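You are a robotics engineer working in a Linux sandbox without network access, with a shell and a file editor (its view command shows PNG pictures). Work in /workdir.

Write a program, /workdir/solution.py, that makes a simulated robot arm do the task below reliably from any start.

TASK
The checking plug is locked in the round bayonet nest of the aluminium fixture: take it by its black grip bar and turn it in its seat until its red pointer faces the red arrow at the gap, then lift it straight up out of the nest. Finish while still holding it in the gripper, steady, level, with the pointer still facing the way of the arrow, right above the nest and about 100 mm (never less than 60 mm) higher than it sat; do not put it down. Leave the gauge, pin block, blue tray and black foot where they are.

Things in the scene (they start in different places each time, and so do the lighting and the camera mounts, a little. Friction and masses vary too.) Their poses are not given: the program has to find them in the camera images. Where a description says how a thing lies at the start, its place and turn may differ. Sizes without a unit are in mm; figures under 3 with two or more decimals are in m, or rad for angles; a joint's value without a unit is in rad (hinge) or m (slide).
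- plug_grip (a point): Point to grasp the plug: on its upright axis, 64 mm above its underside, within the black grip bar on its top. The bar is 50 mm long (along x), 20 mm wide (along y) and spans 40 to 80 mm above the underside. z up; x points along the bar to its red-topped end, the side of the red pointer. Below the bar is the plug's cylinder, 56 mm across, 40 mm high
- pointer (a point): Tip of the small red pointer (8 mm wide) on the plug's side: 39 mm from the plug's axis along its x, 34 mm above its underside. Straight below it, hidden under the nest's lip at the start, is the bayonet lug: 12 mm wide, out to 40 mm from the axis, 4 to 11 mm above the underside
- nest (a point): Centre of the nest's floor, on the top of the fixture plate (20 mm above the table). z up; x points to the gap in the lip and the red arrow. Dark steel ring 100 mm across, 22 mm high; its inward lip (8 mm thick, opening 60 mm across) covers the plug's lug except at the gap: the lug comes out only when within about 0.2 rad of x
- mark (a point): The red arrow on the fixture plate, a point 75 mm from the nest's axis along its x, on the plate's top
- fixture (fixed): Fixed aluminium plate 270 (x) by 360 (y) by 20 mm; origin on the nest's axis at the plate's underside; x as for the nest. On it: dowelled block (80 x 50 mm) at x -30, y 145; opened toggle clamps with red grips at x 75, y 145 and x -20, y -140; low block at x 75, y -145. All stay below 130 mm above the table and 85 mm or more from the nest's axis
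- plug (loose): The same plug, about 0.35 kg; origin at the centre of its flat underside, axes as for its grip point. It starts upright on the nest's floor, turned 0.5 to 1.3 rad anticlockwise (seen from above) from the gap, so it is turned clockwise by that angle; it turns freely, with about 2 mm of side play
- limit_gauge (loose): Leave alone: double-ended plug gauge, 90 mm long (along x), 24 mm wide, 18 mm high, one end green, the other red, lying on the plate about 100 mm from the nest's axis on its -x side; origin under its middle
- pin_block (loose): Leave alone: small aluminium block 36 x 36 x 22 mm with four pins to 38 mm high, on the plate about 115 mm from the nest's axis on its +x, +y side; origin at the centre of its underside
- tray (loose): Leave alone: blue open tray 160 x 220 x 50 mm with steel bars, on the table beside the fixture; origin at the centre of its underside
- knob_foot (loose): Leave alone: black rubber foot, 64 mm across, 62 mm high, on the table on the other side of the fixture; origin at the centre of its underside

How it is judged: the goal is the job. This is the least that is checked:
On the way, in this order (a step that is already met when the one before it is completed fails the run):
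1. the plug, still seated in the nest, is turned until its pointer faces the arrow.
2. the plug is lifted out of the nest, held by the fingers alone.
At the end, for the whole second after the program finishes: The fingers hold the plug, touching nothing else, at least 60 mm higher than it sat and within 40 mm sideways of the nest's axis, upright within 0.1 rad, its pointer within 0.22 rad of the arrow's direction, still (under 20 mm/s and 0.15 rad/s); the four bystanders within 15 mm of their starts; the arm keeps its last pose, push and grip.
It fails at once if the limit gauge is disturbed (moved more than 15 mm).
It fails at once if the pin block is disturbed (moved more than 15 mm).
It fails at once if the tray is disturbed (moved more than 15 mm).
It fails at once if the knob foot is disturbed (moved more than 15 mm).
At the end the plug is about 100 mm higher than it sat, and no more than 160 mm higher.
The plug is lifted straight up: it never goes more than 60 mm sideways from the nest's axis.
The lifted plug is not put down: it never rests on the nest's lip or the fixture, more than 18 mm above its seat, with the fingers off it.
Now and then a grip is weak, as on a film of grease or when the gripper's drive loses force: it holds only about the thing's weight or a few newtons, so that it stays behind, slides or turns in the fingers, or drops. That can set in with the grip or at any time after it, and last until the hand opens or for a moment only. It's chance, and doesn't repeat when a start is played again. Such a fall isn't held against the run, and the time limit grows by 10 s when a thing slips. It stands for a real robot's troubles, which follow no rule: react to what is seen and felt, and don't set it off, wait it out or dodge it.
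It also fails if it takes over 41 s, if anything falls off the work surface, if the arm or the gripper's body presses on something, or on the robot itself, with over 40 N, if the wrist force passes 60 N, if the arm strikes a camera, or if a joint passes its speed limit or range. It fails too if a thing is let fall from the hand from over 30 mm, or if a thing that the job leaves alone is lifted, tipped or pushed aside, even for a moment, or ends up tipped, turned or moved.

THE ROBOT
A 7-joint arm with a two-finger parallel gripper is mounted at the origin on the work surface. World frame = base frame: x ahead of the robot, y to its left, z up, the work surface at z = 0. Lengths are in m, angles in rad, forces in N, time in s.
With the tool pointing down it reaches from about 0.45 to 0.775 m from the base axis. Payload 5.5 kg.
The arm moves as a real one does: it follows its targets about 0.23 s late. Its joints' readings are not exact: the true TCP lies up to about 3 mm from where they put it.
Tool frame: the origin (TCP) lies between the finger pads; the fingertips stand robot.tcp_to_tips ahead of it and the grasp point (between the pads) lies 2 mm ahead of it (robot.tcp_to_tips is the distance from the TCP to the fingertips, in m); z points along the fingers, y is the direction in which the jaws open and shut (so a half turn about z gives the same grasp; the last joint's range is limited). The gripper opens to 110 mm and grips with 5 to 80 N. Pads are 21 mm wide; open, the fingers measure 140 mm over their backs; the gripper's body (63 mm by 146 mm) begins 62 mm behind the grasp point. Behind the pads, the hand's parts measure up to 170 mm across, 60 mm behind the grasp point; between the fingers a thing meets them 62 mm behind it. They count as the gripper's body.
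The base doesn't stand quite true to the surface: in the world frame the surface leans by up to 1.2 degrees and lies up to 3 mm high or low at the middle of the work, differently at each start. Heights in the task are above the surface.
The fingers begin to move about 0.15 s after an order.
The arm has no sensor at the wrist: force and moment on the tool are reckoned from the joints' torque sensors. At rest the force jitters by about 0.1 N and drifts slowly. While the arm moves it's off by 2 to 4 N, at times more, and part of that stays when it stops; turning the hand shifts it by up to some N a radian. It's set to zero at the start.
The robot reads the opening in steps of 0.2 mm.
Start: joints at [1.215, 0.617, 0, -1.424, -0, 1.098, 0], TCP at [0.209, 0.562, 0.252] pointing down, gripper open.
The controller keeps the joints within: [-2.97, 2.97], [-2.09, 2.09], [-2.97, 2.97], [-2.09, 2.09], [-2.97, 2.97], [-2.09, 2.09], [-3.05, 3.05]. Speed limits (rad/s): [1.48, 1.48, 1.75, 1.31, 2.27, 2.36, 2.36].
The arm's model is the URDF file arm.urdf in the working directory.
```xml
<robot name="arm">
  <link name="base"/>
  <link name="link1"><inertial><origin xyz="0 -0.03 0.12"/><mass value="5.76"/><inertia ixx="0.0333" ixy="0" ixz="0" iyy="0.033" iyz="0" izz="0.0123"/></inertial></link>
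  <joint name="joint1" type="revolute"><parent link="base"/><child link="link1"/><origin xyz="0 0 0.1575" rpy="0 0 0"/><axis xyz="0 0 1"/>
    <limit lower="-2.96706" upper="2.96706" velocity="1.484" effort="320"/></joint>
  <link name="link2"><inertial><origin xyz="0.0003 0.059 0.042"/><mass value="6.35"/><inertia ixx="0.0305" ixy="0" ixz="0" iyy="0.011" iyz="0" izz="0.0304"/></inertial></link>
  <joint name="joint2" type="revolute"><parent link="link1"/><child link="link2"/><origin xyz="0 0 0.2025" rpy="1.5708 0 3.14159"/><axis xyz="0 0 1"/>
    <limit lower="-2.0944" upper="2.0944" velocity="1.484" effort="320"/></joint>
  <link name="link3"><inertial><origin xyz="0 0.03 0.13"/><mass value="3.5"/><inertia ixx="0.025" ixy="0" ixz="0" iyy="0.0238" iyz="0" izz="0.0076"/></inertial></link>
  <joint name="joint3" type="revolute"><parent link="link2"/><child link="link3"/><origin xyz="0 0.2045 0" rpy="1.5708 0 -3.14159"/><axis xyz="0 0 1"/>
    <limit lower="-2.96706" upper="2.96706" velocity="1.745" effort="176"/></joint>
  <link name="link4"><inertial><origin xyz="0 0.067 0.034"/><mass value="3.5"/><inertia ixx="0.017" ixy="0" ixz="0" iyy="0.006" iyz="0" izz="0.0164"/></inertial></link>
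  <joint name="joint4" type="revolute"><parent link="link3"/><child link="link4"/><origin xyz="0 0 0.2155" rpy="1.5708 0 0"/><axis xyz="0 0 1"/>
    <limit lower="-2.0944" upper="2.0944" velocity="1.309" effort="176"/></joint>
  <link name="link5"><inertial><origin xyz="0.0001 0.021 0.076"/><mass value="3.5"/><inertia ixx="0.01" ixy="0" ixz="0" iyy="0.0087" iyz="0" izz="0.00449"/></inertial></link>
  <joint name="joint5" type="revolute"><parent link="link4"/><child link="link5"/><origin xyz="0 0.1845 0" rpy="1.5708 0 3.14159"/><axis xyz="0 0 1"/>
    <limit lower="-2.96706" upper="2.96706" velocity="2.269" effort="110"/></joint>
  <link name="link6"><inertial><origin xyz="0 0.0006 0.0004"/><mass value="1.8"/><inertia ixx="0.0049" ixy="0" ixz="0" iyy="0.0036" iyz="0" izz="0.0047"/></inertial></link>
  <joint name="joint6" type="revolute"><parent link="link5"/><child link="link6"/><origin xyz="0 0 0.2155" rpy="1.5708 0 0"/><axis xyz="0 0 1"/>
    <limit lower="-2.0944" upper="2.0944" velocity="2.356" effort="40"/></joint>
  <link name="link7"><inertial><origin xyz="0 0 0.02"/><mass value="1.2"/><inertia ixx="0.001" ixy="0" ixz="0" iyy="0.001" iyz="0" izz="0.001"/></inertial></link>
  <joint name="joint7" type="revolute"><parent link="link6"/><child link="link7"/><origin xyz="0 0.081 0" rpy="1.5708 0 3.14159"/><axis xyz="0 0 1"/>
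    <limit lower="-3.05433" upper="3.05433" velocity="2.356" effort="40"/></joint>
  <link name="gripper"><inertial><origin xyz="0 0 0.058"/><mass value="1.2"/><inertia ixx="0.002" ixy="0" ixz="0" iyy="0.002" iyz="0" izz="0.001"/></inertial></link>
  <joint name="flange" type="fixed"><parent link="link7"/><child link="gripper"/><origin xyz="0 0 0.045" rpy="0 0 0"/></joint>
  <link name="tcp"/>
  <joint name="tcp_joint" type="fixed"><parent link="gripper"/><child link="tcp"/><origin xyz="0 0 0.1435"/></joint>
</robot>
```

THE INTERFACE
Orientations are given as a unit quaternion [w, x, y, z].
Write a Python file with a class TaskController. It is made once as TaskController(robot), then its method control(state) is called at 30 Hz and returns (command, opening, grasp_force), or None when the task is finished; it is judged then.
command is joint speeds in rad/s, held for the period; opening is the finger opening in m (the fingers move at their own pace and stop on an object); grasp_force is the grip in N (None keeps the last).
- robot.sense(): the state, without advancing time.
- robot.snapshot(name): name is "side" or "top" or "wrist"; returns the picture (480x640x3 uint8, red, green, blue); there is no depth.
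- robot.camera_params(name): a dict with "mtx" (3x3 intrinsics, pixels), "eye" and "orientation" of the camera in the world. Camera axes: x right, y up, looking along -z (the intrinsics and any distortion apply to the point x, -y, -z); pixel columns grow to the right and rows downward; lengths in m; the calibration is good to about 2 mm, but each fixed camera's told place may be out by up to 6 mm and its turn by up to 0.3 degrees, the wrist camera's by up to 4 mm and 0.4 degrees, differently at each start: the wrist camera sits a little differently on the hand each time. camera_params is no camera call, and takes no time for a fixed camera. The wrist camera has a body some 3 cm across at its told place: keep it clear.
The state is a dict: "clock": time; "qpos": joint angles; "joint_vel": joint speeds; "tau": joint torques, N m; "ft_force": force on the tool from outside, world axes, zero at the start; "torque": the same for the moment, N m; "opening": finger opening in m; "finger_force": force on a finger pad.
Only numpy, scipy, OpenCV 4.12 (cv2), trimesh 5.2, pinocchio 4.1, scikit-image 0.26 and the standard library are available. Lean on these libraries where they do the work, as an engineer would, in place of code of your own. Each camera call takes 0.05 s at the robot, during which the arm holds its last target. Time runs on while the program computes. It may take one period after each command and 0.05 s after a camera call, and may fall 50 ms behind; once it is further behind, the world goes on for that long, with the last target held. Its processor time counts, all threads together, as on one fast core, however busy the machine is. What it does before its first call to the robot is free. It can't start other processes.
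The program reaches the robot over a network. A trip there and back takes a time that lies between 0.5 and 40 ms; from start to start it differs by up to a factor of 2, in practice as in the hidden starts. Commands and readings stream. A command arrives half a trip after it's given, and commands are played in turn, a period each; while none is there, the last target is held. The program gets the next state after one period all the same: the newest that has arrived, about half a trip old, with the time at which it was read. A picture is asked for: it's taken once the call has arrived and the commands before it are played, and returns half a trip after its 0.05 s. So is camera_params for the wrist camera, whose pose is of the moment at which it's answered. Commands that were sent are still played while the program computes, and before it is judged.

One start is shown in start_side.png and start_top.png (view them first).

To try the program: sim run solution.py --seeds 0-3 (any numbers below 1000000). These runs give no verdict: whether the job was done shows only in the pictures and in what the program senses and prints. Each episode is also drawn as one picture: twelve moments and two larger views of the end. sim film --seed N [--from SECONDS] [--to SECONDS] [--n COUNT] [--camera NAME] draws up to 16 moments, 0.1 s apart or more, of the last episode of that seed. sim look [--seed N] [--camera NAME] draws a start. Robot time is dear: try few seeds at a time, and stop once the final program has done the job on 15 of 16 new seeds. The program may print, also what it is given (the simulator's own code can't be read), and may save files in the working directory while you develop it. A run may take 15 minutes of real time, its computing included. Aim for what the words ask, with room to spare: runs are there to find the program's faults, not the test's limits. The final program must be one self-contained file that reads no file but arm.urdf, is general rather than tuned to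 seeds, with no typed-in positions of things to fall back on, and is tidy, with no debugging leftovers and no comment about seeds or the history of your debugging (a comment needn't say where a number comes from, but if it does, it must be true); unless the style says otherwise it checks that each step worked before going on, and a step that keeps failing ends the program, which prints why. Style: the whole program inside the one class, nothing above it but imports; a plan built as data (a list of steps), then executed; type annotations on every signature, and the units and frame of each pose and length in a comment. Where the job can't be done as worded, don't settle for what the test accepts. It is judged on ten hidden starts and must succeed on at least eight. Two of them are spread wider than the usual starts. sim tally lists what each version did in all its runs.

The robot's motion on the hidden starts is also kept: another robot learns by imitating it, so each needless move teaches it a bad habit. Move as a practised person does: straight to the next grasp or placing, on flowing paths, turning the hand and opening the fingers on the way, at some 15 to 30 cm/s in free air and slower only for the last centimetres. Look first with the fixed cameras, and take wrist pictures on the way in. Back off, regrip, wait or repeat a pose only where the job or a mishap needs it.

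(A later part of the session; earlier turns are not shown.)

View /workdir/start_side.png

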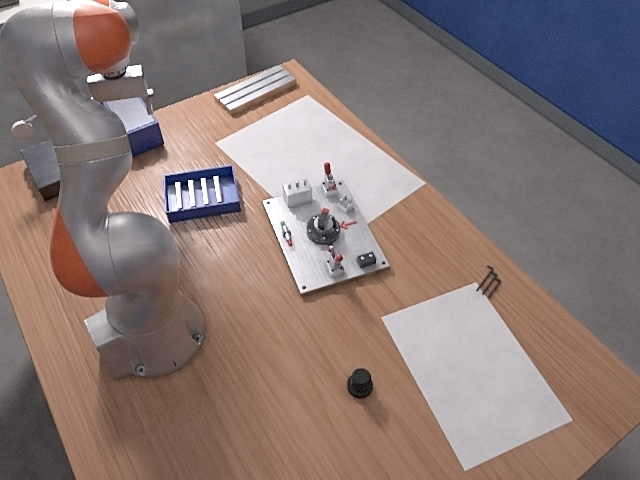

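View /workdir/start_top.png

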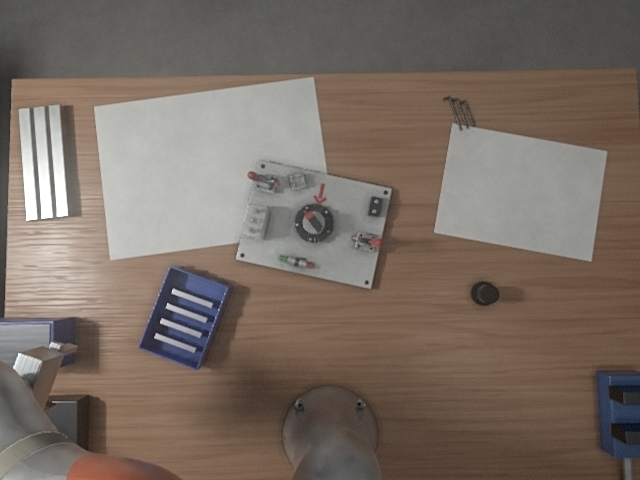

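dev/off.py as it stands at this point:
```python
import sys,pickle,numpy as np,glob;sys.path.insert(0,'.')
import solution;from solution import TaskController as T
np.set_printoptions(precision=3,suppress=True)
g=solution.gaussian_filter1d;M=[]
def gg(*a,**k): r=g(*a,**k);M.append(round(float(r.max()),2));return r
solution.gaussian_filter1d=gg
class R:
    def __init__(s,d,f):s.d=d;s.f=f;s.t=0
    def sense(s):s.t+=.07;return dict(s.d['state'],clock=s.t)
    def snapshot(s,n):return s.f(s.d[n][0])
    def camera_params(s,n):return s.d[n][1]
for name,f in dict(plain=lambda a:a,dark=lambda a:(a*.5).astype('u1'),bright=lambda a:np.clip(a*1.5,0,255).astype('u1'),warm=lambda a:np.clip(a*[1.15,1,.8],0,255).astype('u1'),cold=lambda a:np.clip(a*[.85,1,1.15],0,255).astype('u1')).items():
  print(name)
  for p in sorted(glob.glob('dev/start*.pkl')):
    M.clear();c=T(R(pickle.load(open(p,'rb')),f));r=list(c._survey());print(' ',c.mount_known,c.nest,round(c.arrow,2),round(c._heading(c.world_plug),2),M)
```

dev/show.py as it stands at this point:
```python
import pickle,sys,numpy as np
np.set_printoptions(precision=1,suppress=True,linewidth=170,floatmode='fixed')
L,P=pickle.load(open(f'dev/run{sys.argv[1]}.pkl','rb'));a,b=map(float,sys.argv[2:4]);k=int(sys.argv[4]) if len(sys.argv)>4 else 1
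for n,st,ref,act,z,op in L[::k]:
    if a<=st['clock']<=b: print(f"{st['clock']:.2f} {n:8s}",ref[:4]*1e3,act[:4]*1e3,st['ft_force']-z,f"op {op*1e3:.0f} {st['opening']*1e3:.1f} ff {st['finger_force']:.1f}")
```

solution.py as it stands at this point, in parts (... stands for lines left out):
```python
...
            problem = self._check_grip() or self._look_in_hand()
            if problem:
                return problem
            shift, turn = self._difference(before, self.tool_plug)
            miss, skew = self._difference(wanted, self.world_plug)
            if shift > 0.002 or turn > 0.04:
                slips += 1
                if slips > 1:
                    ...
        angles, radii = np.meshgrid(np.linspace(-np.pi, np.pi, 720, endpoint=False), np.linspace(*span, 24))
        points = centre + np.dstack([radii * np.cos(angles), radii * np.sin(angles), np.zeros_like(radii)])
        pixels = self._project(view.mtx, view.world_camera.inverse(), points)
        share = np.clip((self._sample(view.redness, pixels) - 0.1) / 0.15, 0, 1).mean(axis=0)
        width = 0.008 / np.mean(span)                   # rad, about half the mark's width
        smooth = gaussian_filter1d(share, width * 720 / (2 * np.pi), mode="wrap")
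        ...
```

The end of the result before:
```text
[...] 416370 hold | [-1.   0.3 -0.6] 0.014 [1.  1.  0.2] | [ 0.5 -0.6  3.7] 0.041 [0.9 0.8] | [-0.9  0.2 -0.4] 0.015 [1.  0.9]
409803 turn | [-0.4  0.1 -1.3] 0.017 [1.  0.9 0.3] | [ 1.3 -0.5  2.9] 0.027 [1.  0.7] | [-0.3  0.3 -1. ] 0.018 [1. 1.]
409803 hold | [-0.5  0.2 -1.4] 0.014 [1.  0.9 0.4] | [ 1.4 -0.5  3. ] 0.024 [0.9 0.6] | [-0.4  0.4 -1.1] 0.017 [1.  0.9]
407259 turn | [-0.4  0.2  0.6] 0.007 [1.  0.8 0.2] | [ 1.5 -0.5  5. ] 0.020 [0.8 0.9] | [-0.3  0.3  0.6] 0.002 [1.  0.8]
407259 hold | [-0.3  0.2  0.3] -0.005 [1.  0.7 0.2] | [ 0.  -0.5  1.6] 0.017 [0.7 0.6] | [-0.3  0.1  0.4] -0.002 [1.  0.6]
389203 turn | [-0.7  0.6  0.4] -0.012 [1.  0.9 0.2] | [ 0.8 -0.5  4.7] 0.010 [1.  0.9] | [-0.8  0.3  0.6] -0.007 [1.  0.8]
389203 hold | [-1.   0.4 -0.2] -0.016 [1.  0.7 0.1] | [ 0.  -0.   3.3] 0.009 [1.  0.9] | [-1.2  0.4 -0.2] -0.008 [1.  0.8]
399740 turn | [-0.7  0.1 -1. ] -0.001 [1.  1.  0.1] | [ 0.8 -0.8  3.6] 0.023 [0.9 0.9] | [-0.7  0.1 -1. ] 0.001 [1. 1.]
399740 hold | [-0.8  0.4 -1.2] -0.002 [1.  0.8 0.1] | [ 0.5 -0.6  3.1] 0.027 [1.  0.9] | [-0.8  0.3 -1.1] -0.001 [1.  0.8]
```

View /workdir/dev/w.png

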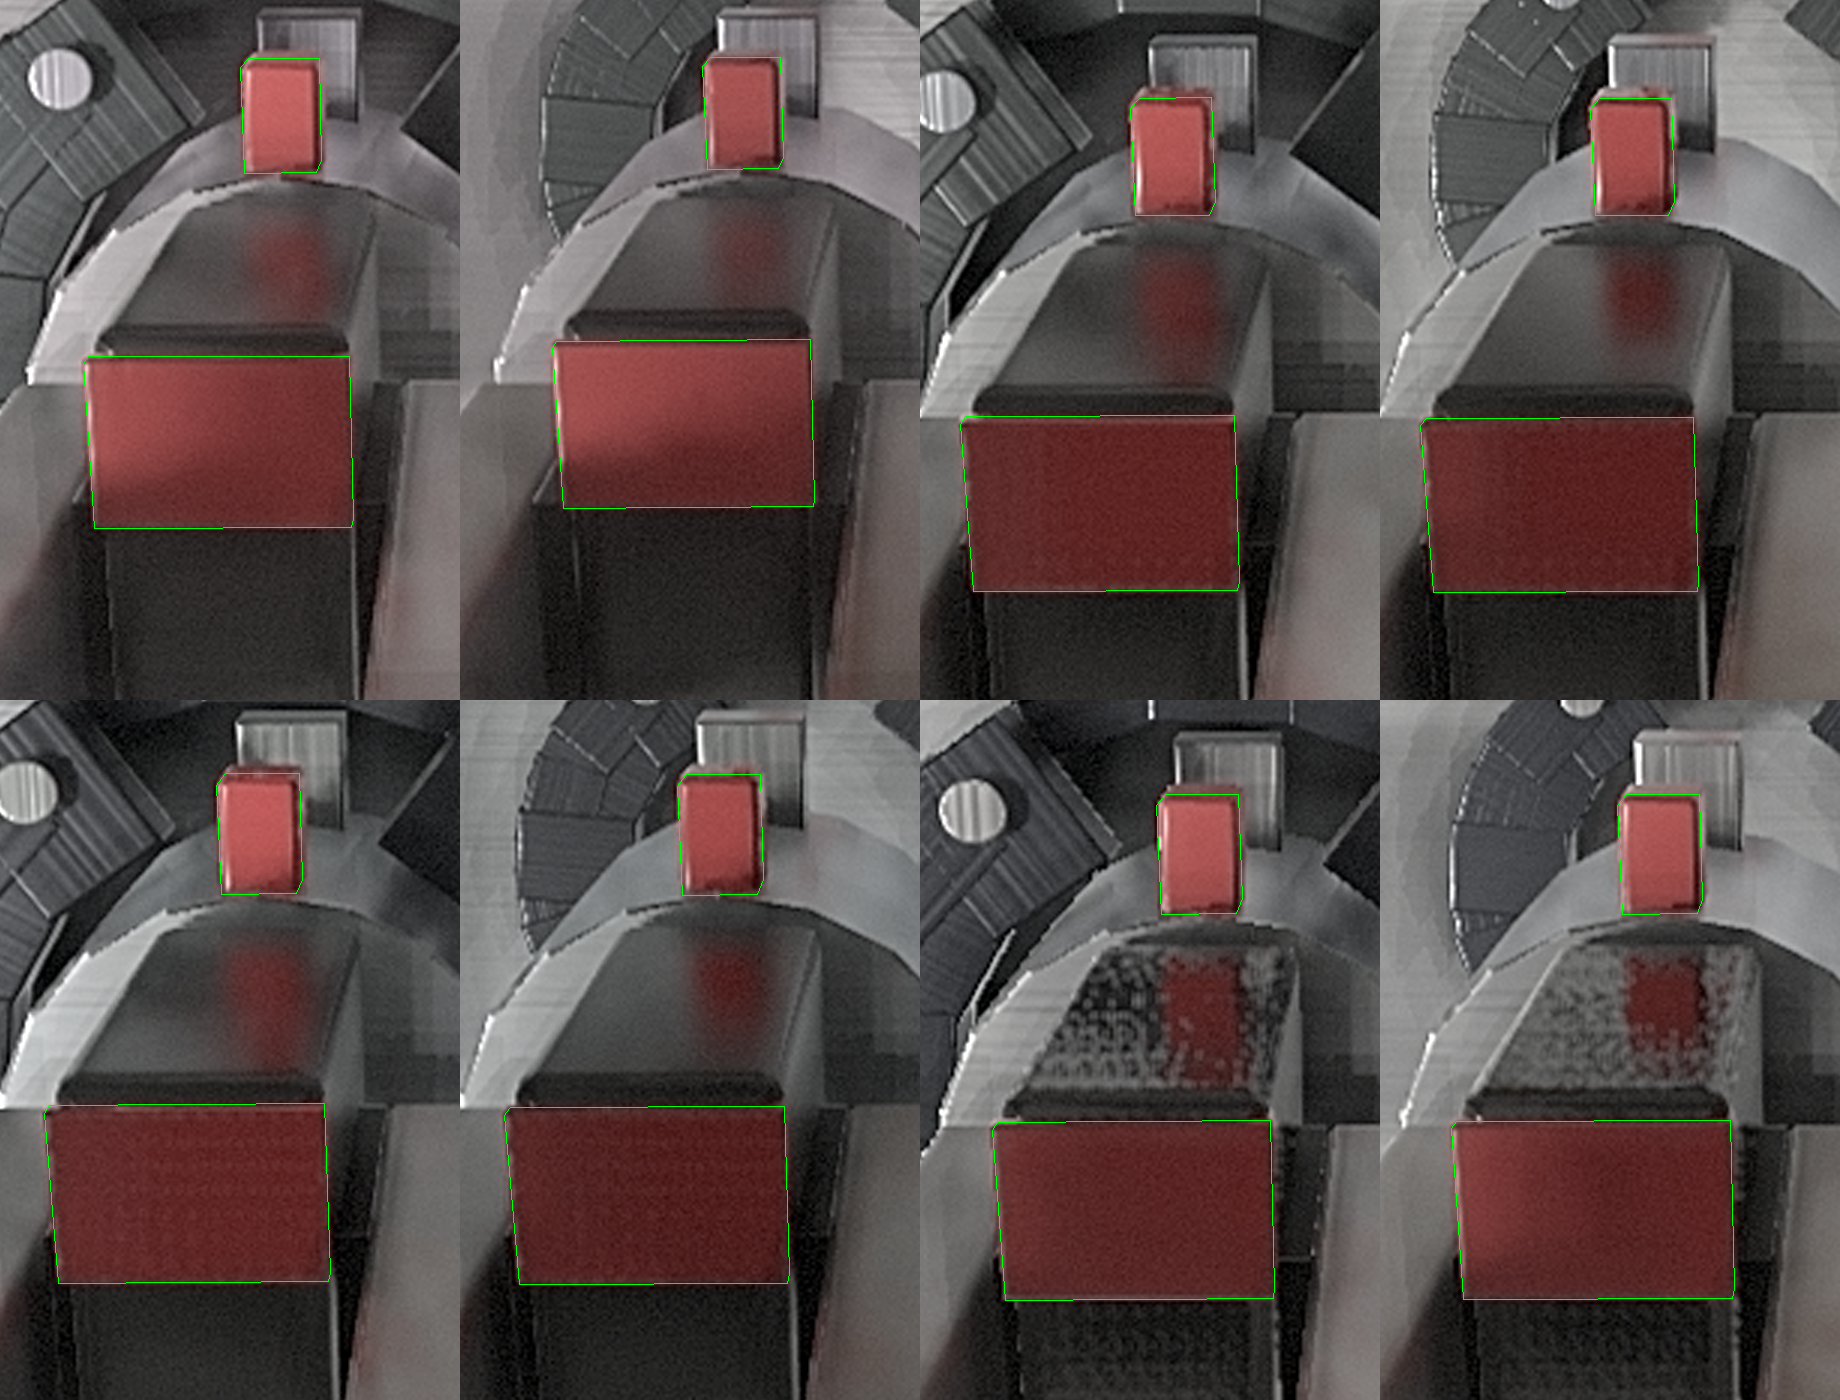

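```bash
cd /workdir; python3 - <<'E'
s=open('solution.py').read()
def rep(a,b):
    global s
    assert s.count(a)==1,a
    s=s.replace(a,b)
rep("shift, turn = self._difference(before, self.tool_plug)","shift, turn = self._difference(before * self.plug_tool, self.tool_plug * self.plug_tool)")
rep("if shift > 0.002 or turn > 0.04:","if shift > 0.0015 or turn > 0.04:")
rep("share = np.clip((self._sample(view.redness, pixels) - 0.1) / 0.15, 0, 1).mean(axis=0)","redness = self._sample(view.redness, pixels)\n        share = np.clip((redness - np.median(redness) - 0.08) / 0.15, 0, 1).mean(axis=0)")
open('solution.py','w').write(s)
E
python3 dev/off.py | tail -18
cat > dev/fault.py <<'E'
    def fault(s,out):
        v,op,f=out;h=s._world_tool().translation[2]-s.nest[2]-.066
        if not hasattr(s,'ft') and s.cur=='lift' and h>HEIGHT: s.ft=s.state['clock'];print(f'  FAULT at {s.ft:.1f}')
        if hasattr(s,'ft') and not hasattr(s,'fd'):
            if MODE=='drop':
                if s.state['clock']-s.ft<.2: op=.024
                else: s.fd=1
            else:
                f=5.
                if s.cur=='let go': s.fd=1
        return v,op,f
E
mk(){ cat solution.py dev/wrap.py dev/fault.py > $1; echo "MODE='$2';HEIGHT=$3" >> $1; }
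mk f1.py weak 0.06; mk f2.py drop 0.06; mk f3.py drop 0.002
sim run f1.py --seeds 11-12; sim run f2.py --seeds 13-15;  sim run f3.py --seeds 16
```

```text
warm
  True [0.595 0.    0.02 ] 0.09 0.79 [0.8, 0.91]
  True [ 0.593 -0.06   0.02 ] -0.26 0.24 [0.77, 0.9]
  True [ 0.56  -0.127  0.02 ] -0.36 0.69 [0.76, 0.9]
  True [0.57 0.08 0.02] 0.31 0.95 [0.03, 0.03, 0.8, 0.89]
  True [0.522 0.013 0.02 ] -0.14 0.38 [0.8, 0.9]
  True [ 0.565 -0.065  0.02 ] -0.29 0.31 [0.74, 0.86]
  True [ 0.53 -0.05  0.02] -0.09 0.65 [0.7, 0.84]
  True [ 0.605 -0.005  0.02 ] -0.18 0.96 [0.81, 0.92]
cold
  True [0.595 0.    0.02 ] 0.09 0.78 [0.82, 0.9]
  True [ 0.593 -0.06   0.02 ] -0.26 0.24 [0.79, 0.9]
  True [ 0.56  -0.127  0.02 ] -0.36 0.68 [0.78, 0.89]
  True [0.57 0.08 0.02] 0.31 0.96 [0.81, 0.89]
  True [0.522 0.013 0.02 ] -0.14 0.38 [0.81, 0.88]
  True [ 0.565 -0.065  0.02 ] -0.29 0.31 [0.75, 0.86]
  True [ 0.53 -0.05  0.02] -0.09 0.64 [0.73, 0.83]
  True [ 0.605 -0.005  0.02 ] -0.18 0.96 [0.82, 0.91]
seed 11: stopped at 9.09 s: the force at the wrist passed 60 N (9.09 s)
  peaks (forces smoothed over 0.04 s; joint_speed as a share of its limit): {'wrist_N': 67.72, 'joint_speed': 0.44}
  printed:
      6.2 turn inhand None [-1.094  0.497  0.733] [-0.002  0.005  0.006] world [-0.737  0.934  0.947] left -0.018
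      FAULT at 7.3
    7.4 s, lift: the grip is weak
      7.5 reseat inhand None [-1.048  0.543  0.662] [-0.001  0.005  0.005] world [-0.709  0.854 75.239] left -0.005
seed 12: ran (13.17 s)
  peaks (forces smoothed over 0.04 s; joint_speed as a share of its limit): {'wrist_N': 20.59, 'joint_speed': 0.42}
  printed:
      5.8 turn inhand None [-0.132  0.392  0.528] [ 0.004 -0.005  0.006] world [-0.038  0.39   0.702] left -0.019
      FAULT at 7.0
    7.0 s, lift: the grip is weak
      7.1 reseat inhand None [-0.084  0.512  0.13 ] [ 0.005 -0.005  0.003] world [ 0.133  0.489 70.857] left -0.003
      loose True [-0.209  0.148  0.   ] [ 0.     0.    -0.233]
      10.1 turn inhand None [0.235 0.583 0.719] [ 0.006 -0.013  0.002] world [ 0.328 -0.008  0.611] left 0.001
      11.9 hold inhand None [0.337 0.652 0.647] [ 0.006 -0.015  0.   ] world [ 0.019  0.321 98.474] left 0.005
    Done: holding the plug 98 mm over its seat.
      id 392784 nest [0.526 0.012 0.02 ] arrow -0.24 survey@0.0 approach@0.1 grip@4.2 turn@4.5 lift@5.8 reseat@7.0 let go@9.0 reach again@9.3 grip@9.4 turn@9.8 lift@10.1 hold@11.8
       [0.74 0.87]32ms [0.76]32ms [1.   1.   0.65]28ms [1.   0.82 0.24]48ms [0.99 0.76 0.23]36ms [1.   0.91 0.26]76ms [1.   0.82 0.23]44ms [1.   0.97 0.21]44ms [1.   0.85 0.2 ]50ms
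       F {'survey': 0.0, 'approach': 5.3, 'grip': 9.4, 'turn': 10.1, 'lift': 10.3, 'reseat': 6.2, 'let go': 24.0, 'hold': 6.9}
seed 11 drawn, picture: /workdir/pics/film_26_11.png
seed 12 drawn, picture: /workdir/pics/film_26_12.png
2 run
seed 13: stopped at 14.18 s: the force at the wrist passed 60 N (14.18 s, 0.4 s of it while the program computed)
  peaks (forces smoothed over 0.04 s; joint_speed as a share of its limit): {'wrist_N': 68.35, 'joint_speed': 0.39}
  printed:
      6.0 turn inhand None [-1.812  0.648 -0.105] [0.004 0.013 0.004] world [-1.815  0.948 -0.15 ] left -0.019
    6.9 s, lift: the fingers hold nothing
      loose False [-1.815  0.948 -0.15 ] [ 0.005  0.013 -0.156]
    7.4 s, reach again: the plug isn't to be seen standing in or on the nest
      loose True [-0.42  0.55  0.  ] [ 0.     0.    -0.185]
      10.8 turn inhand None [-1.572  0.564 -0.269] [0.003 0.014 0.006] world [-1.76   1.247 -0.102] left 0.002
      FAULT at 11.9
    12.1 s, lift: the grip is weak
      12.2 reseat inhand None [ -1.4     0.347 -11.293] [-0.004  0.012  0.023] world [-1.144  0.588 74.395] left -0.023
      loose True [  23.036   19.662 -210.106] [ 0.33   0.171 -1.999]
seed 14: ran (12.53 s, 0.66 s of it while the program computed)
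  peaks (forces smoothed over 0.04 s; joint_speed as a share of its limit): {'wrist_N': 9.68, 'joint_speed': 0.46}
  printed:
      6.7 turn inhand None [-1.654  0.717 -0.905] [ 0.005  0.009 -0.002] world [-1.572  0.31  -0.492] left -0.013
      FAULT at 7.9
    8.1 s, lift: the grip is weak
      8.2 reseat inhand None [ -1.774   0.216 -12.731] [-0.005  0.013  0.007] world [-1.525 -0.276 77.368] left -0.007
      loose False [-1.525 -0.276 77.368] [-0.006  0.012  0.251]
    8.9 s, reach again: the plug isn't to be seen standing in or on the nest
      loose False [-1.525 -0.276 77.368] [-0.006  0.012  0.251]
    9.7 s, reach again: the plug isn't to be seen standing in or on the nest
      loose False [-1.525 -0.276 77.368] [-0.006  0.012  0.251]
    10.1 s, reach again: the plug isn't to be seen standing in or on the nest
      loose False [-1.525 -0.276 77.368] [-0.006  0.012  0.251]
    10.4 s, reach again: the plug isn't to be seen standing in or on the nest
      loose False [-1.525 -0.276 77.368] [-0.006  0.012  0.251]
    10.8 s, reach again: the plug isn't to be seen standing in or on the nest
      loose False [-1.525 -0.276 77.368] [-0.006  0.012  0.251]
    11.1 s, reach again: the plug isn't to be seen standing in or on the nest
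    Giving up: 'reach again' keeps failing (the plug isn't to be seen standing in or on the nest).
      id 409119 nest [ 0.512 -0.139  0.021] arrow 0.24 survey@0.0 approach@0.1 grip@4.6 turn@5.0 lift@6.7 reseat@8.1 let go@8.4 reach again@8.8 rise@8.9 reach again@9.6 rise@9.7 reach again@10.0 rise@10.1 reach again@10.3 rise@10.4 reach again@10.7 rise@10.8 reach again@11.0
       [0.99 0.94]32ms [0.73]32ms [1.   0.95 0.56]26ms [1.   0.84 0.24]44ms [1.   0.9  0.16]56ms [0.43 0.   0.2 ]64ms [0.19 0.47 0.13]60ms [0.   0.5  0.13]84ms [0.05 0.47 0.29]76ms
       F {'survey': 0.0, 'approach': 4.6, 'grip': 11.6, 'turn': 9.9, 'lift': 7.6, 'reseat': 2.8, 'let go': 2.4, 'rise': 2.8, 'reach again': 0.0}
seed 15: ran (14.22 s, 0.34 s of it while the program computed)
  peaks (forces smoothed over 0.04 s; joint_speed as a share of its limit): {'wrist_N': 8.58, 'joint_speed': 0.45}
  printed:
      5.7 turn inhand None [-0.444  0.659 -0.341] [ 0.008  0.004 -0.002] world [-0.331  0.762  0.079] left -0.011
      FAULT at 6.9
    7.1 s, lift: the grip is weak
      7.2 reseat inhand the plug isn't to be seen in the fingers [-0.444  0.659 -0.341] [ 0.008  0.004 -0.002] world [-0.331  0.762  0.079] left -0.011
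      loose False [-0.331  0.762  0.079] [ 0.008  0.004 -0.312]
    7.6 s, reach again: the plug isn't to be seen standing in or on the nest
      loose True [-0.486  1.049  0.   ] [ 0.     0.    -0.216]
      11.1 turn inhand None [-0.116  0.523 -0.155] [0.009 0.011 0.005] world [-0.033  0.846  0.094] left -0.022
      12.9 hold inhand None [-0.175  1.023 -0.233] [ 0.013  0.012 -0.005] world [ 0.055  0.978 98.566] left 0.005
    Done: holding the plug 99 mm over its seat.
      id 392321 nest [0.523 0.127 0.018] arrow -0.32 survey@0.0 approach@0.1 grip@3.9 turn@4.2 lift@5.7 reseat@7.1 let go@7.2 reach again@7.5 rise@7.6 reach again@8.4 grip@10.1 turn@10.5 lift@11.1 hold@12.8
       [0.65 0.83]28ms [0.82]40ms [1.   1.   0.52]33ms [1.   0.91 0.18]48ms [0.63 0.52 0.17]56ms [0.3  0.19 0.29]63ms [0.65 0.95 0.41]56ms [0.14 0.27 0.22]76ms [0.13 0.43 0.21]64ms
       F {'survey': 0.0, 'approach': 4.3, 'grip': 6.6, 'turn': 10.2, 'lift': 9.1, 'let go': 3.9, 'rise': 2.2, 'reach again': 3.5, 'hold': 8.7}
seed 13 drawn, picture: /workdir/pics/film_29_13.png
seed 14 drawn, picture: /workdir/pics/film_29_14.png
seed 15 drawn, picture: /workdir/pics/film_29_15.png
3 run
seed 16: stopped at 8.08 s: the force at the wrist passed 60 N (8.08 s)
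  peaks (forces smoothed over 0.04 s; joint_speed as a share of its limit): {'wrist_N': 60.71, 'joint_speed': 0.46}
  printed:
      6.8 turn inhand None [-1.766  0.568 -1.382] [0.002 0.014 0.001] world [-1.201  0.686 -1.106] left -0.014
      FAULT at 7.3
    7.5 s, lift: the grip is weak
      7.6 reseat inhand None [ -1.352   0.761 -16.494] [-0.009  0.01   0.007] world [-1.277  0.912 -1.359] left -0.007
seed 16 drawn, picture: /workdir/pics/film_30_16.png
1 run
```

View /workdir/pics/film_29_14.png

```bash
cd /workdir; sim film --seed 13 --from 11.9 --to 13.4 --n 12 --camera wrist; python3 - <<'E'
import pickle,cv2,numpy as np
P=pickle.load(open('dev/run392321.pkl','rb'))[1];Q=pickle.load(open('dev/run409119.pkl','rb'))[1]
cv2.imwrite('dev/w.png',np.vstack([np.hstack([P[i][2] for i in (4,5,6)]),np.hstack([Q[i][2] for i in (4,5,6)])])[...,::-1])
E
python3 dev/show.py 392784 8.3 9.4; python3 dev/show.py 392321 6.8 10.2 2
```

View /workdir/dev/w.png

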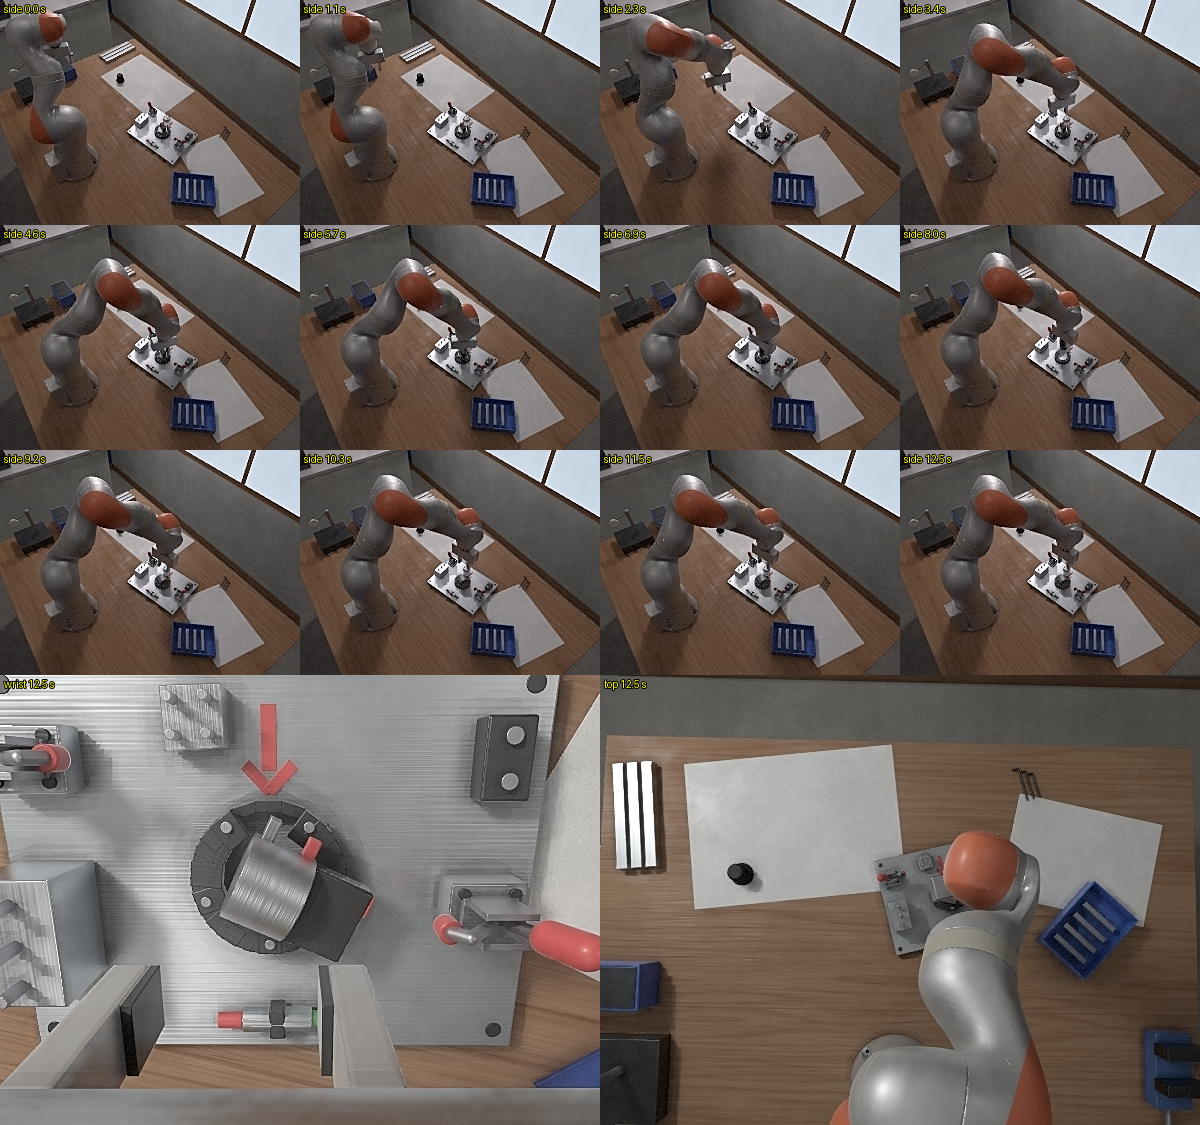

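```text
picture: /workdir/pics/part_0_13.png
8.32 reseat   [ 526.0   11.9  102.2 -238.0] [ 525.9   12.0  124.7 -237.3] [ 1.2 -0.2 -3.9] op 0 20.0 ff 5.0
8.35 reseat   [ 526.0   11.9   99.6 -238.1] [ 525.9   12.0  122.0 -237.4] [ 0.5 -0.0 -4.6] op 0 20.0 ff 5.0
8.38 reseat   [ 526.0   11.9   97.2 -238.2] [ 525.9   12.0  119.4 -237.5] [ 1.6 -0.2 -4.3] op 0 20.0 ff 5.0
8.42 reseat   [ 526.0   11.9   94.9 -238.2] [ 525.9   12.0  116.7 -237.5] [ 1.7  0.0 -3.9] op 0 20.0 ff 5.0
8.45 reseat   [ 526.1   11.9   92.8 -238.3] [ 525.9   12.0  114.0 -237.6] [ 1.5  0.1 -4.1] op 0 20.0 ff 5.0
8.48 reseat   [ 526.1   11.9   91.0 -238.4] [ 526.0   11.9  111.4 -237.7] [ 1.9  0.8 -4.9] op 0 20.0 ff 5.0
8.52 reseat   [ 526.1   11.9   89.5 -238.4] [ 526.0   11.9  108.7 -237.8] [ 2.6  1.1 -4.9] op 0 20.0 ff 5.0
8.55 reseat   [ 526.1   11.9   88.2 -238.4] [ 526.0   11.9  106.1 -237.9] [ 1.7  1.4 -4.4] op 0 20.0 ff 5.0
8.58 reseat   [ 526.1   11.9   87.3 -238.5] [ 526.0   11.9  103.6 -238.0] [ 1.3  1.4 -4.8] op 0 20.0 ff 5.0
8.62 reseat   [ 526.1   11.9   86.5 -238.5] [ 526.0   11.9  101.2 -238.0] [ 0.9  1.3 -4.1] op 0 20.0 ff 5.0
8.65 reseat   [ 526.1   11.9   86.1 -238.5] [ 526.0   11.9   98.9 -238.1] [ 1.6  1.0 -4.1] op 0 20.0 ff 5.0
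8.68 reseat   [ 526.1   11.9   85.8 -238.5] [ 526.0   11.9   96.7 -238.1] [ 1.1  0.8 -4.4] op 0 20.0 ff 5.0
8.72 reseat   [ 526.1   11.9   85.6 -238.5] [ 525.9   11.9   94.8 -238.2] [ 1.5  1.0 -4.5] op 0 20.0 ff 5.0
8.75 reseat   [ 526.1   11.9   85.6 -238.5] [ 525.9   11.9   93.0 -238.3] [ 1.6  1.1 -4.2] op 0 20.0 ff 5.0
8.78 reseat   [ 526.1   11.9   85.6 -238.5] [ 525.9   11.9   91.5 -238.3] [ 1.2  0.8 -4.1] op 0 20.0 ff 5.0
8.82 reseat   [ 526.1   11.9   85.6 -238.5] [ 525.9   11.9   90.2 -238.3] [ 1.3  0.9 -4.2] op 0 20.0 ff 5.0
8.85 reseat   [ 526.1   11.9   85.6 -238.5] [ 525.9   11.9   89.1 -238.4] [ 0.3  0.4 -4.1] op 0 20.0 ff 5.0
8.88 reseat   [ 526.1   11.9   85.6 -238.5] [ 525.9   11.9   88.2 -238.4] [ 0.3  0.7 -3.8] op 0 20.0 ff 5.0
8.92 reseat   [ 526.1   11.9   85.6 -238.5] [ 525.9   11.9   87.6 -238.4] [ 0.6  1.0 -3.9] op 0 20.0 ff 5.0
8.95 reseat   [ 526.1   11.9   85.6 -238.5] [ 525.9   11.9   87.0 -238.4] [ 0.6  1.0 -3.8] op 0 20.0 ff 5.0
8.98 reseat   [ 526.1   11.9   85.6 -238.5] [ 525.9   11.9   86.6 -238.5] [ 0.8  1.0 -3.5] op 0 20.0 ff 5.0
9.02 let go   [ 526.1   11.9   85.6 -238.5] [ 525.9   11.9   86.3 -238.5] [-2.1  1.8  5.3] op 50 20.0 ff 5.0
9.05 let go   [ 526.1   11.9   85.6 -238.5] [ 525.9   11.9   86.2 -238.4] [-2.0  1.9  6.8] op 50 20.0 ff 5.0
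9.08 let go   [ 526.1   11.9   85.6 -238.5] [ 526.0   11.9   86.1 -238.5] [-3.5  2.8 15.3] op 50 20.0 ff 30.0
9.12 let go   [ 526.1   11.9   85.6 -238.5] [ 526.0   11.9   86.1 -238.4] [-4.9  1.8 18.5] op 50 20.0 ff 30.0
9.15 let go   [ 526.1   11.9   85.6 -238.5] [ 526.0   11.9   86.1 -238.5] [-5.8  1.9 21.3] op 50 20.0 ff 30.0
9.18 let go   [ 526.1   11.9   85.6 -238.5] [ 526.0   11.9   86.1 -238.4] [-6.3  1.8 23.1] op 50 20.0 ff 30.0
9.22 let go   [ 526.1   11.9   85.6 -238.5] [ 526.1   11.9   86.0 -238.5] [-0.9  0.8  1.5] op 50 22.9 ff 0.0
9.25 let go   [ 526.1   11.9   85.6 -238.5] [ 526.1   11.9   85.8 -238.4] [1.2 0.6 1.5] op 50 31.4 ff 0.0
9.28 let go   [ 526.1   11.9   85.6 -238.5] [ 526.1   11.9   85.7 -238.5] [0.8 0.8 1.8] op 50 40.6 ff 0.0
9.32 let go   [ 526.1   11.9   85.6 -238.5] [ 526.1   11.9   85.6 -238.5] [1.0 0.7 1.9] op 50 45.4 ff 0.0
9.35 grip     [ 526.1   11.9   85.6 -238.5] [ 526.1   11.9   85.6 -238.5] [0.0 0.1 0.1] op 0 47.7 ff 0.0
6.83 lift     [ 523.2  126.5  175.0 -322.9] [ 523.2  126.6  139.7 -322.9] [ 0.4 -1.3 -7.1] op 0 20.0 ff 29.7
6.90 lift     [ 523.2  126.5  180.0 -322.9] [ 523.2  126.6  148.1 -322.8] [ 0.1 -2.3 -5.0] op 0 20.0 ff 29.7
6.97 lift     [ 523.2  126.5  183.0 -322.9] [ 523.3  126.6  156.6 -322.9] [ 1.0 -2.3 -6.2] op 0 20.0 ff 29.7
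7.03 lift     [ 523.2  126.5  184.1 -322.9] [ 523.3  126.6  164.4 -322.9] [ 1.3 -2.7 -5.3] op 0 20.0 ff 29.7
7.10 let go   [ 523.2  126.5  184.3 -322.9] [ 523.4  126.6  171.1 -322.9] [ 1.6 -2.4 -1.3] op 50 21.6 ff 0.0
7.25 let go   [ 523.2  126.5  184.3 -322.9] [ 523.4  126.6  180.2 -322.8] [ 1.2 -3.4 -1.3] op 50 23.8 ff 0.0
7.32 let go   [ 523.2  126.5  184.3 -322.9] [ 523.3  126.6  182.0 -322.9] [ 0.3 -3.3 -1.9] op 50 24.0 ff 0.0
7.38 let go   [ 523.2  126.5  184.3 -322.9] [ 523.3  126.6  183.0 -322.9] [ 0.3 -3.2 -2.0] op 50 27.0 ff 0.0
7.45 let go   [ 523.2  126.5  184.3 -322.9] [ 523.2  126.5  183.6 -322.9] [ 0.2 -2.9 -2.1] op 50 42.8 ff 0.0
7.52 rise     [ 523.2  126.5  184.4 -322.9] [ 523.2  126.6  183.9 -322.9] [0.0 0.0 0.0] op 50 48.3 ff 0.0
7.85 rise     [ 523.2  126.5  187.7 -322.9] [ 523.2  126.5  184.3 -322.9] [0.0 0.2 0.1] op 50 50.1 ff 0.0
7.92 rise     [ 523.2  126.5  196.7 -322.9] [ 523.2  126.5  184.3 -322.9] [0.1 0.2 0.1] op 50 50.1 ff 0.0
7.98 rise     [ 523.2  126.5  207.3 -322.9] [ 523.2  126.5  184.7 -322.9] [-0.1  0.4 -1.0] op 50 50.1 ff 0.0
8.05 rise     [ 523.2  126.5  213.7 -322.9] [ 523.1  126.5  186.7 -322.9] [-0.4  0.4 -1.7] op 50 50.1 ff 0.0
8.12 rise     [ 523.2  126.5  215.0 -322.9] [ 523.1  126.5  191.4 -322.8] [ 0.4  0.5 -1.1] op 50 50.1 ff 0.0
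8.18 rise     [ 523.2  126.5  215.0 -322.9] [ 523.2  126.6  198.1 -322.9] [0.7 0.3 1.1] op 50 50.1 ff 0.0
8.25 rise     [ 523.2  126.5  215.0 -322.9] [ 523.4  126.6  204.4 -322.9] [0.4 0.7 2.0] op 50 50.1 ff 0.0
8.32 rise     [ 523.2  126.5  215.0 -322.9] [ 523.4  126.6  208.8 -322.8] [1.0 1.1 1.0] op 50 50.1 ff 0.0
8.38 rise     [ 523.2  126.5  215.0 -322.9] [ 523.3  126.6  211.5 -322.9] [0.5 0.4 0.5] op 50 50.1 ff 0.0
8.63 reach again [ 523.2  126.5  214.9 -322.8] [ 523.2  126.6  214.6 -322.8] [ 0.4  0.2 -0.4] op 50 50.1 ff 0.0
8.70 reach again [ 523.2  126.5  213.9 -322.0] [ 523.2  126.6  214.8 -322.9] [ 0.1  0.2 -0.5] op 50 50.1 ff 0.0
8.77 reach again [ 523.2  126.6  211.4 -319.9] [ 523.2  126.6  214.9 -322.8] [ 0.2  0.2 -0.4] op 50 50.1 ff 0.0
8.83 reach again [ 523.2  126.6  206.9 -316.2] [ 523.2  126.5  214.8 -322.7] [ 0.1  0.3 -0.1] op 50 50.1 ff 0.0
8.90 reach again [ 523.1  126.7  200.3 -310.9] [ 523.2  126.6  214.2 -322.2] [0.2 0.5 0.4] op 50 50.1 ff 0.0
8.97 reach again [ 523.1  126.7  192.0 -304.1] [ 523.3  126.6  212.7 -320.9] [0.4 0.1 1.5] op 50 50.1 ff 0.0
9.03 reach again [ 523.1  126.8  182.5 -296.3] [ 523.3  126.6  209.8 -318.6] [0.0 0.3 2.9] op 50 50.1 ff 0.0
9.10 reach again [ 523.0  126.9  172.5 -288.1] [ 523.3  126.7  205.4 -314.9] [0.3 0.3 3.1] op 50 50.1 ff 0.0
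9.17 reach again [ 523.0  127.0  162.5 -279.9] [ 523.3  126.7  199.3 -309.9] [0.8 0.1 3.1] op 50 50.1 ff 0.0
9.23 reach again [ 523.0  127.0  152.5 -271.8] [ 523.3  126.8  191.7 -303.8] [0.2 0.3 3.2] op 50 50.1 ff 0.0
9.30 reach again [ 522.9  127.1  142.5 -263.6] [ 523.3  126.9  183.2 -296.8] [-0.1 -0.2  2.2] op 50 50.1 ff 0.0
9.37 reach again [ 522.9  127.2  132.5 -255.4] [ 523.3  127.0  174.0 -289.3] [-0.6  0.8  1.5] op 50 50.1 ff 0.0
9.43 reach again [ 522.9  127.3  122.5 -247.2] [ 523.3  127.0  164.4 -281.5] [-0.0  0.6  2.9] op 50 50.1 ff 0.0
9.50 reach again [ 522.8  127.4  112.6 -239.1] [ 523.3  127.1  154.7 -273.5] [0.6 0.0 2.8] op 50 50.1 ff 0.0
9.57 reach again [ 522.8  127.4  103.5 -231.7] [ 523.3  127.2  144.8 -265.5] [0.2 0.8 1.7] op 50 50.1 ff 0.0
9.63 reach again [ 522.8  127.5   95.9 -225.4] [ 523.2  127.3  134.9 -257.3] [-0.5  0.3  1.4] op 50 50.1 ff 0.0
9.70 reach again [ 522.7  127.5   90.2 -220.8] [ 523.2  127.3  125.1 -249.3] [-0.7  0.3  0.8] op 50 50.1 ff 0.0
9.77 reach again [ 522.7  127.6   86.6 -217.8] [ 523.1  127.4  115.6 -241.6] [-0.5  0.1  1.5] op 50 50.1 ff 0.0
9.83 reach again [ 522.7  127.6   84.7 -216.3] [ 523.0  127.5  107.1 -234.7] [-0.7  0.7  1.7] op 50 50.1 ff 0.0
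9.90 reach again [ 522.7  127.6   84.2 -215.9] [ 522.9  127.5   99.8 -228.7] [0.3 0.6 0.8] op 50 50.1 ff 0.0
9.97 reach again [ 522.7  127.6   84.2 -215.9] [ 522.8  127.5   94.2 -224.1] [0.2 0.3 1.9] op 50 50.1 ff 0.0
10.03 reach again [ 522.7  127.6   84.2 -215.9] [ 522.7  127.6   90.1 -220.8] [0.1 1.0 2.4] op 50 50.1 ff 0.0
10.10 reach again [ 522.7  127.6   84.2 -215.9] [ 522.7  127.6   87.6 -218.7] [-0.1  1.4  3.0] op 50 50.1 ff 0.0
10.17 grip     [ 522.7  127.6   84.2 -215.9] [ 522.7  127.6   86.1 -217.5] [-0.1  0.0  0.1] op 0 50.1 ff 0.0
```

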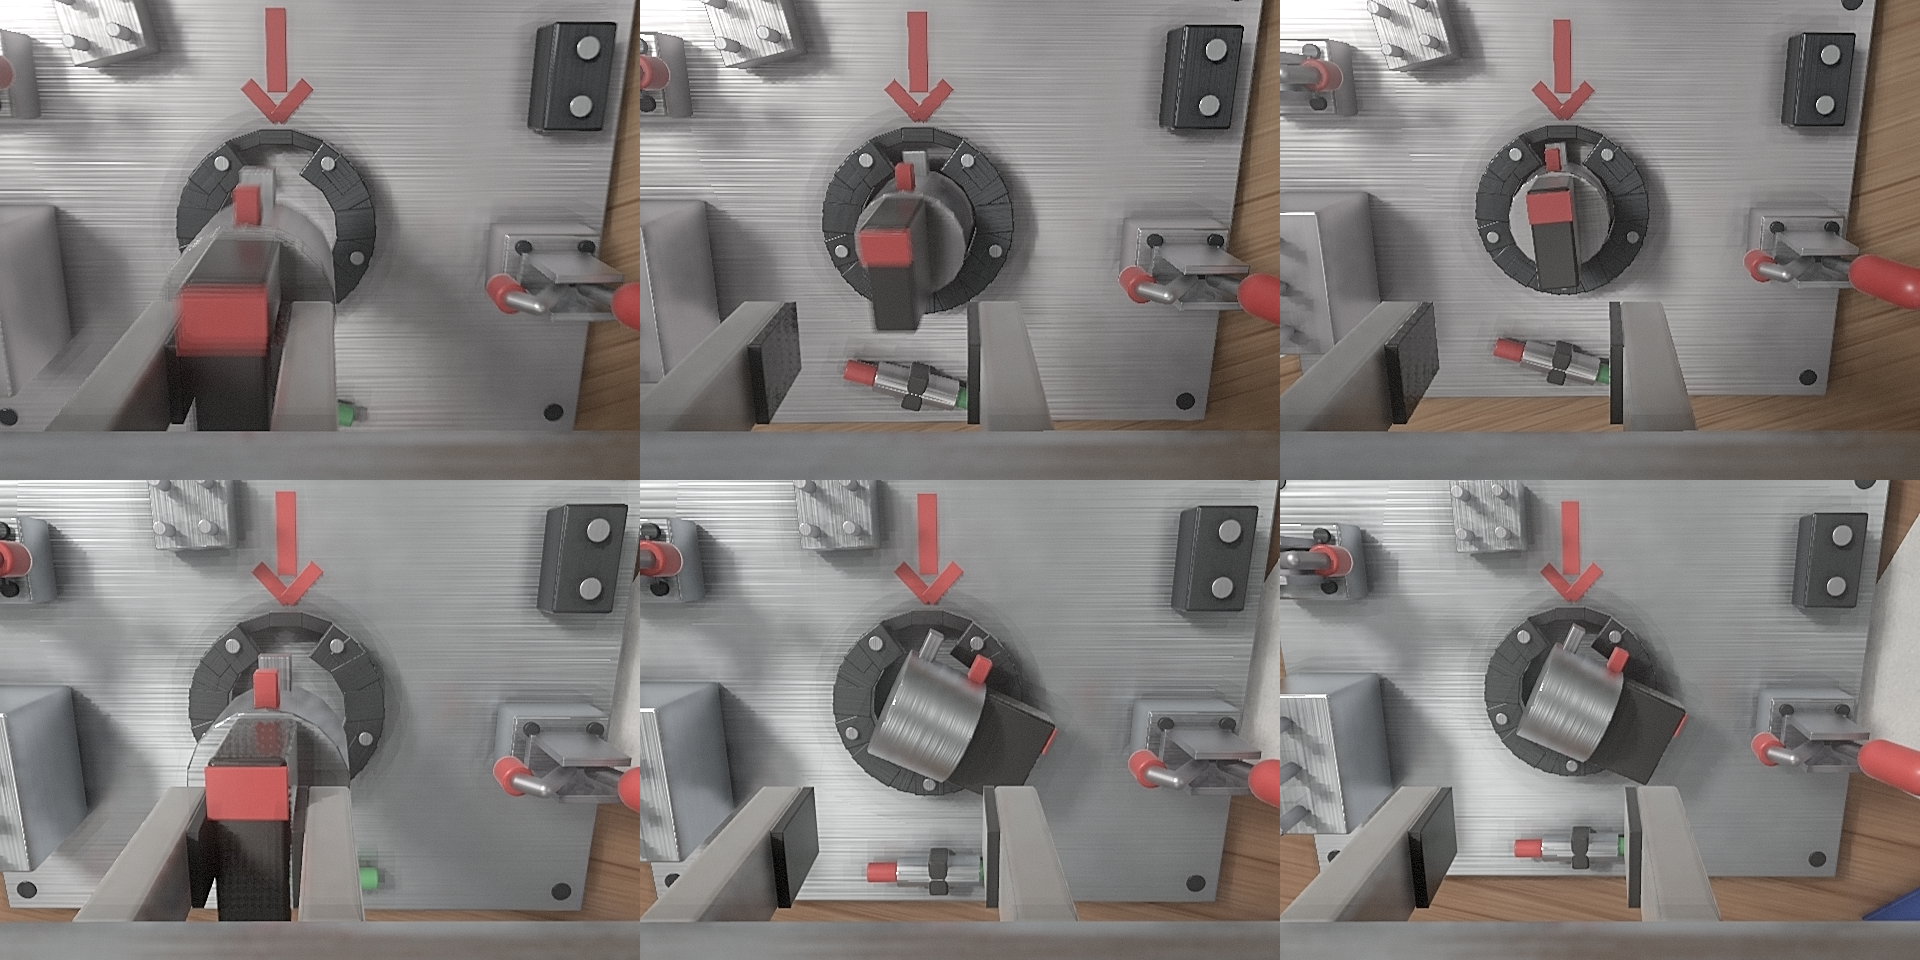

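View /workdir/pics/part_0_13.png

```bash
cd /workdir; sim film --seed 13 --from 6.2 --to 7.7 --n 12 --camera wrist; ls pics
```

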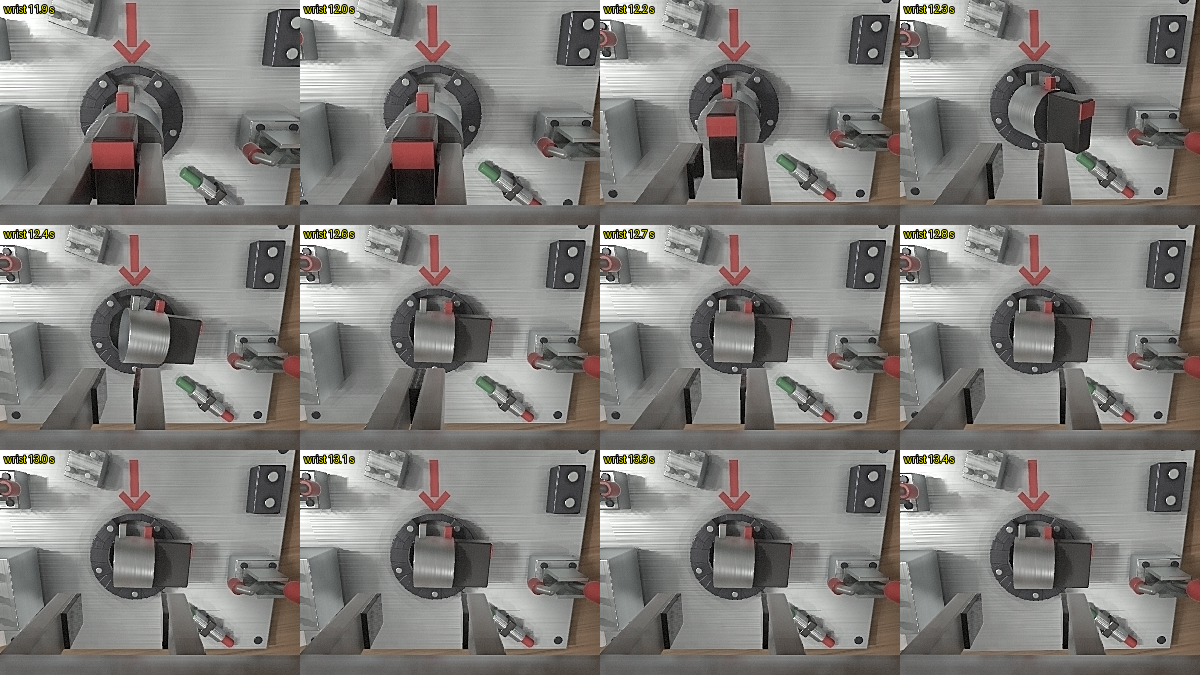

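```text
picture: /workdir/pics/part_1_13.png
film_12_0.png
film_12_1.png
film_12_2.png
film_12_3.png
film_16_0.png
film_16_1.png
film_16_2.png
film_16_3.png
film_24_1.png
film_24_10.png
film_24_4.png
film_24_5.png
film_24_6.png
film_24_7.png
film_24_8.png
film_24_9.png
film_26_11.png
film_26_12.png
film_29_13.png
film_29_14.png
film_29_15.png
film_30_16.png
part_0_13.png
part_1_13.png
```

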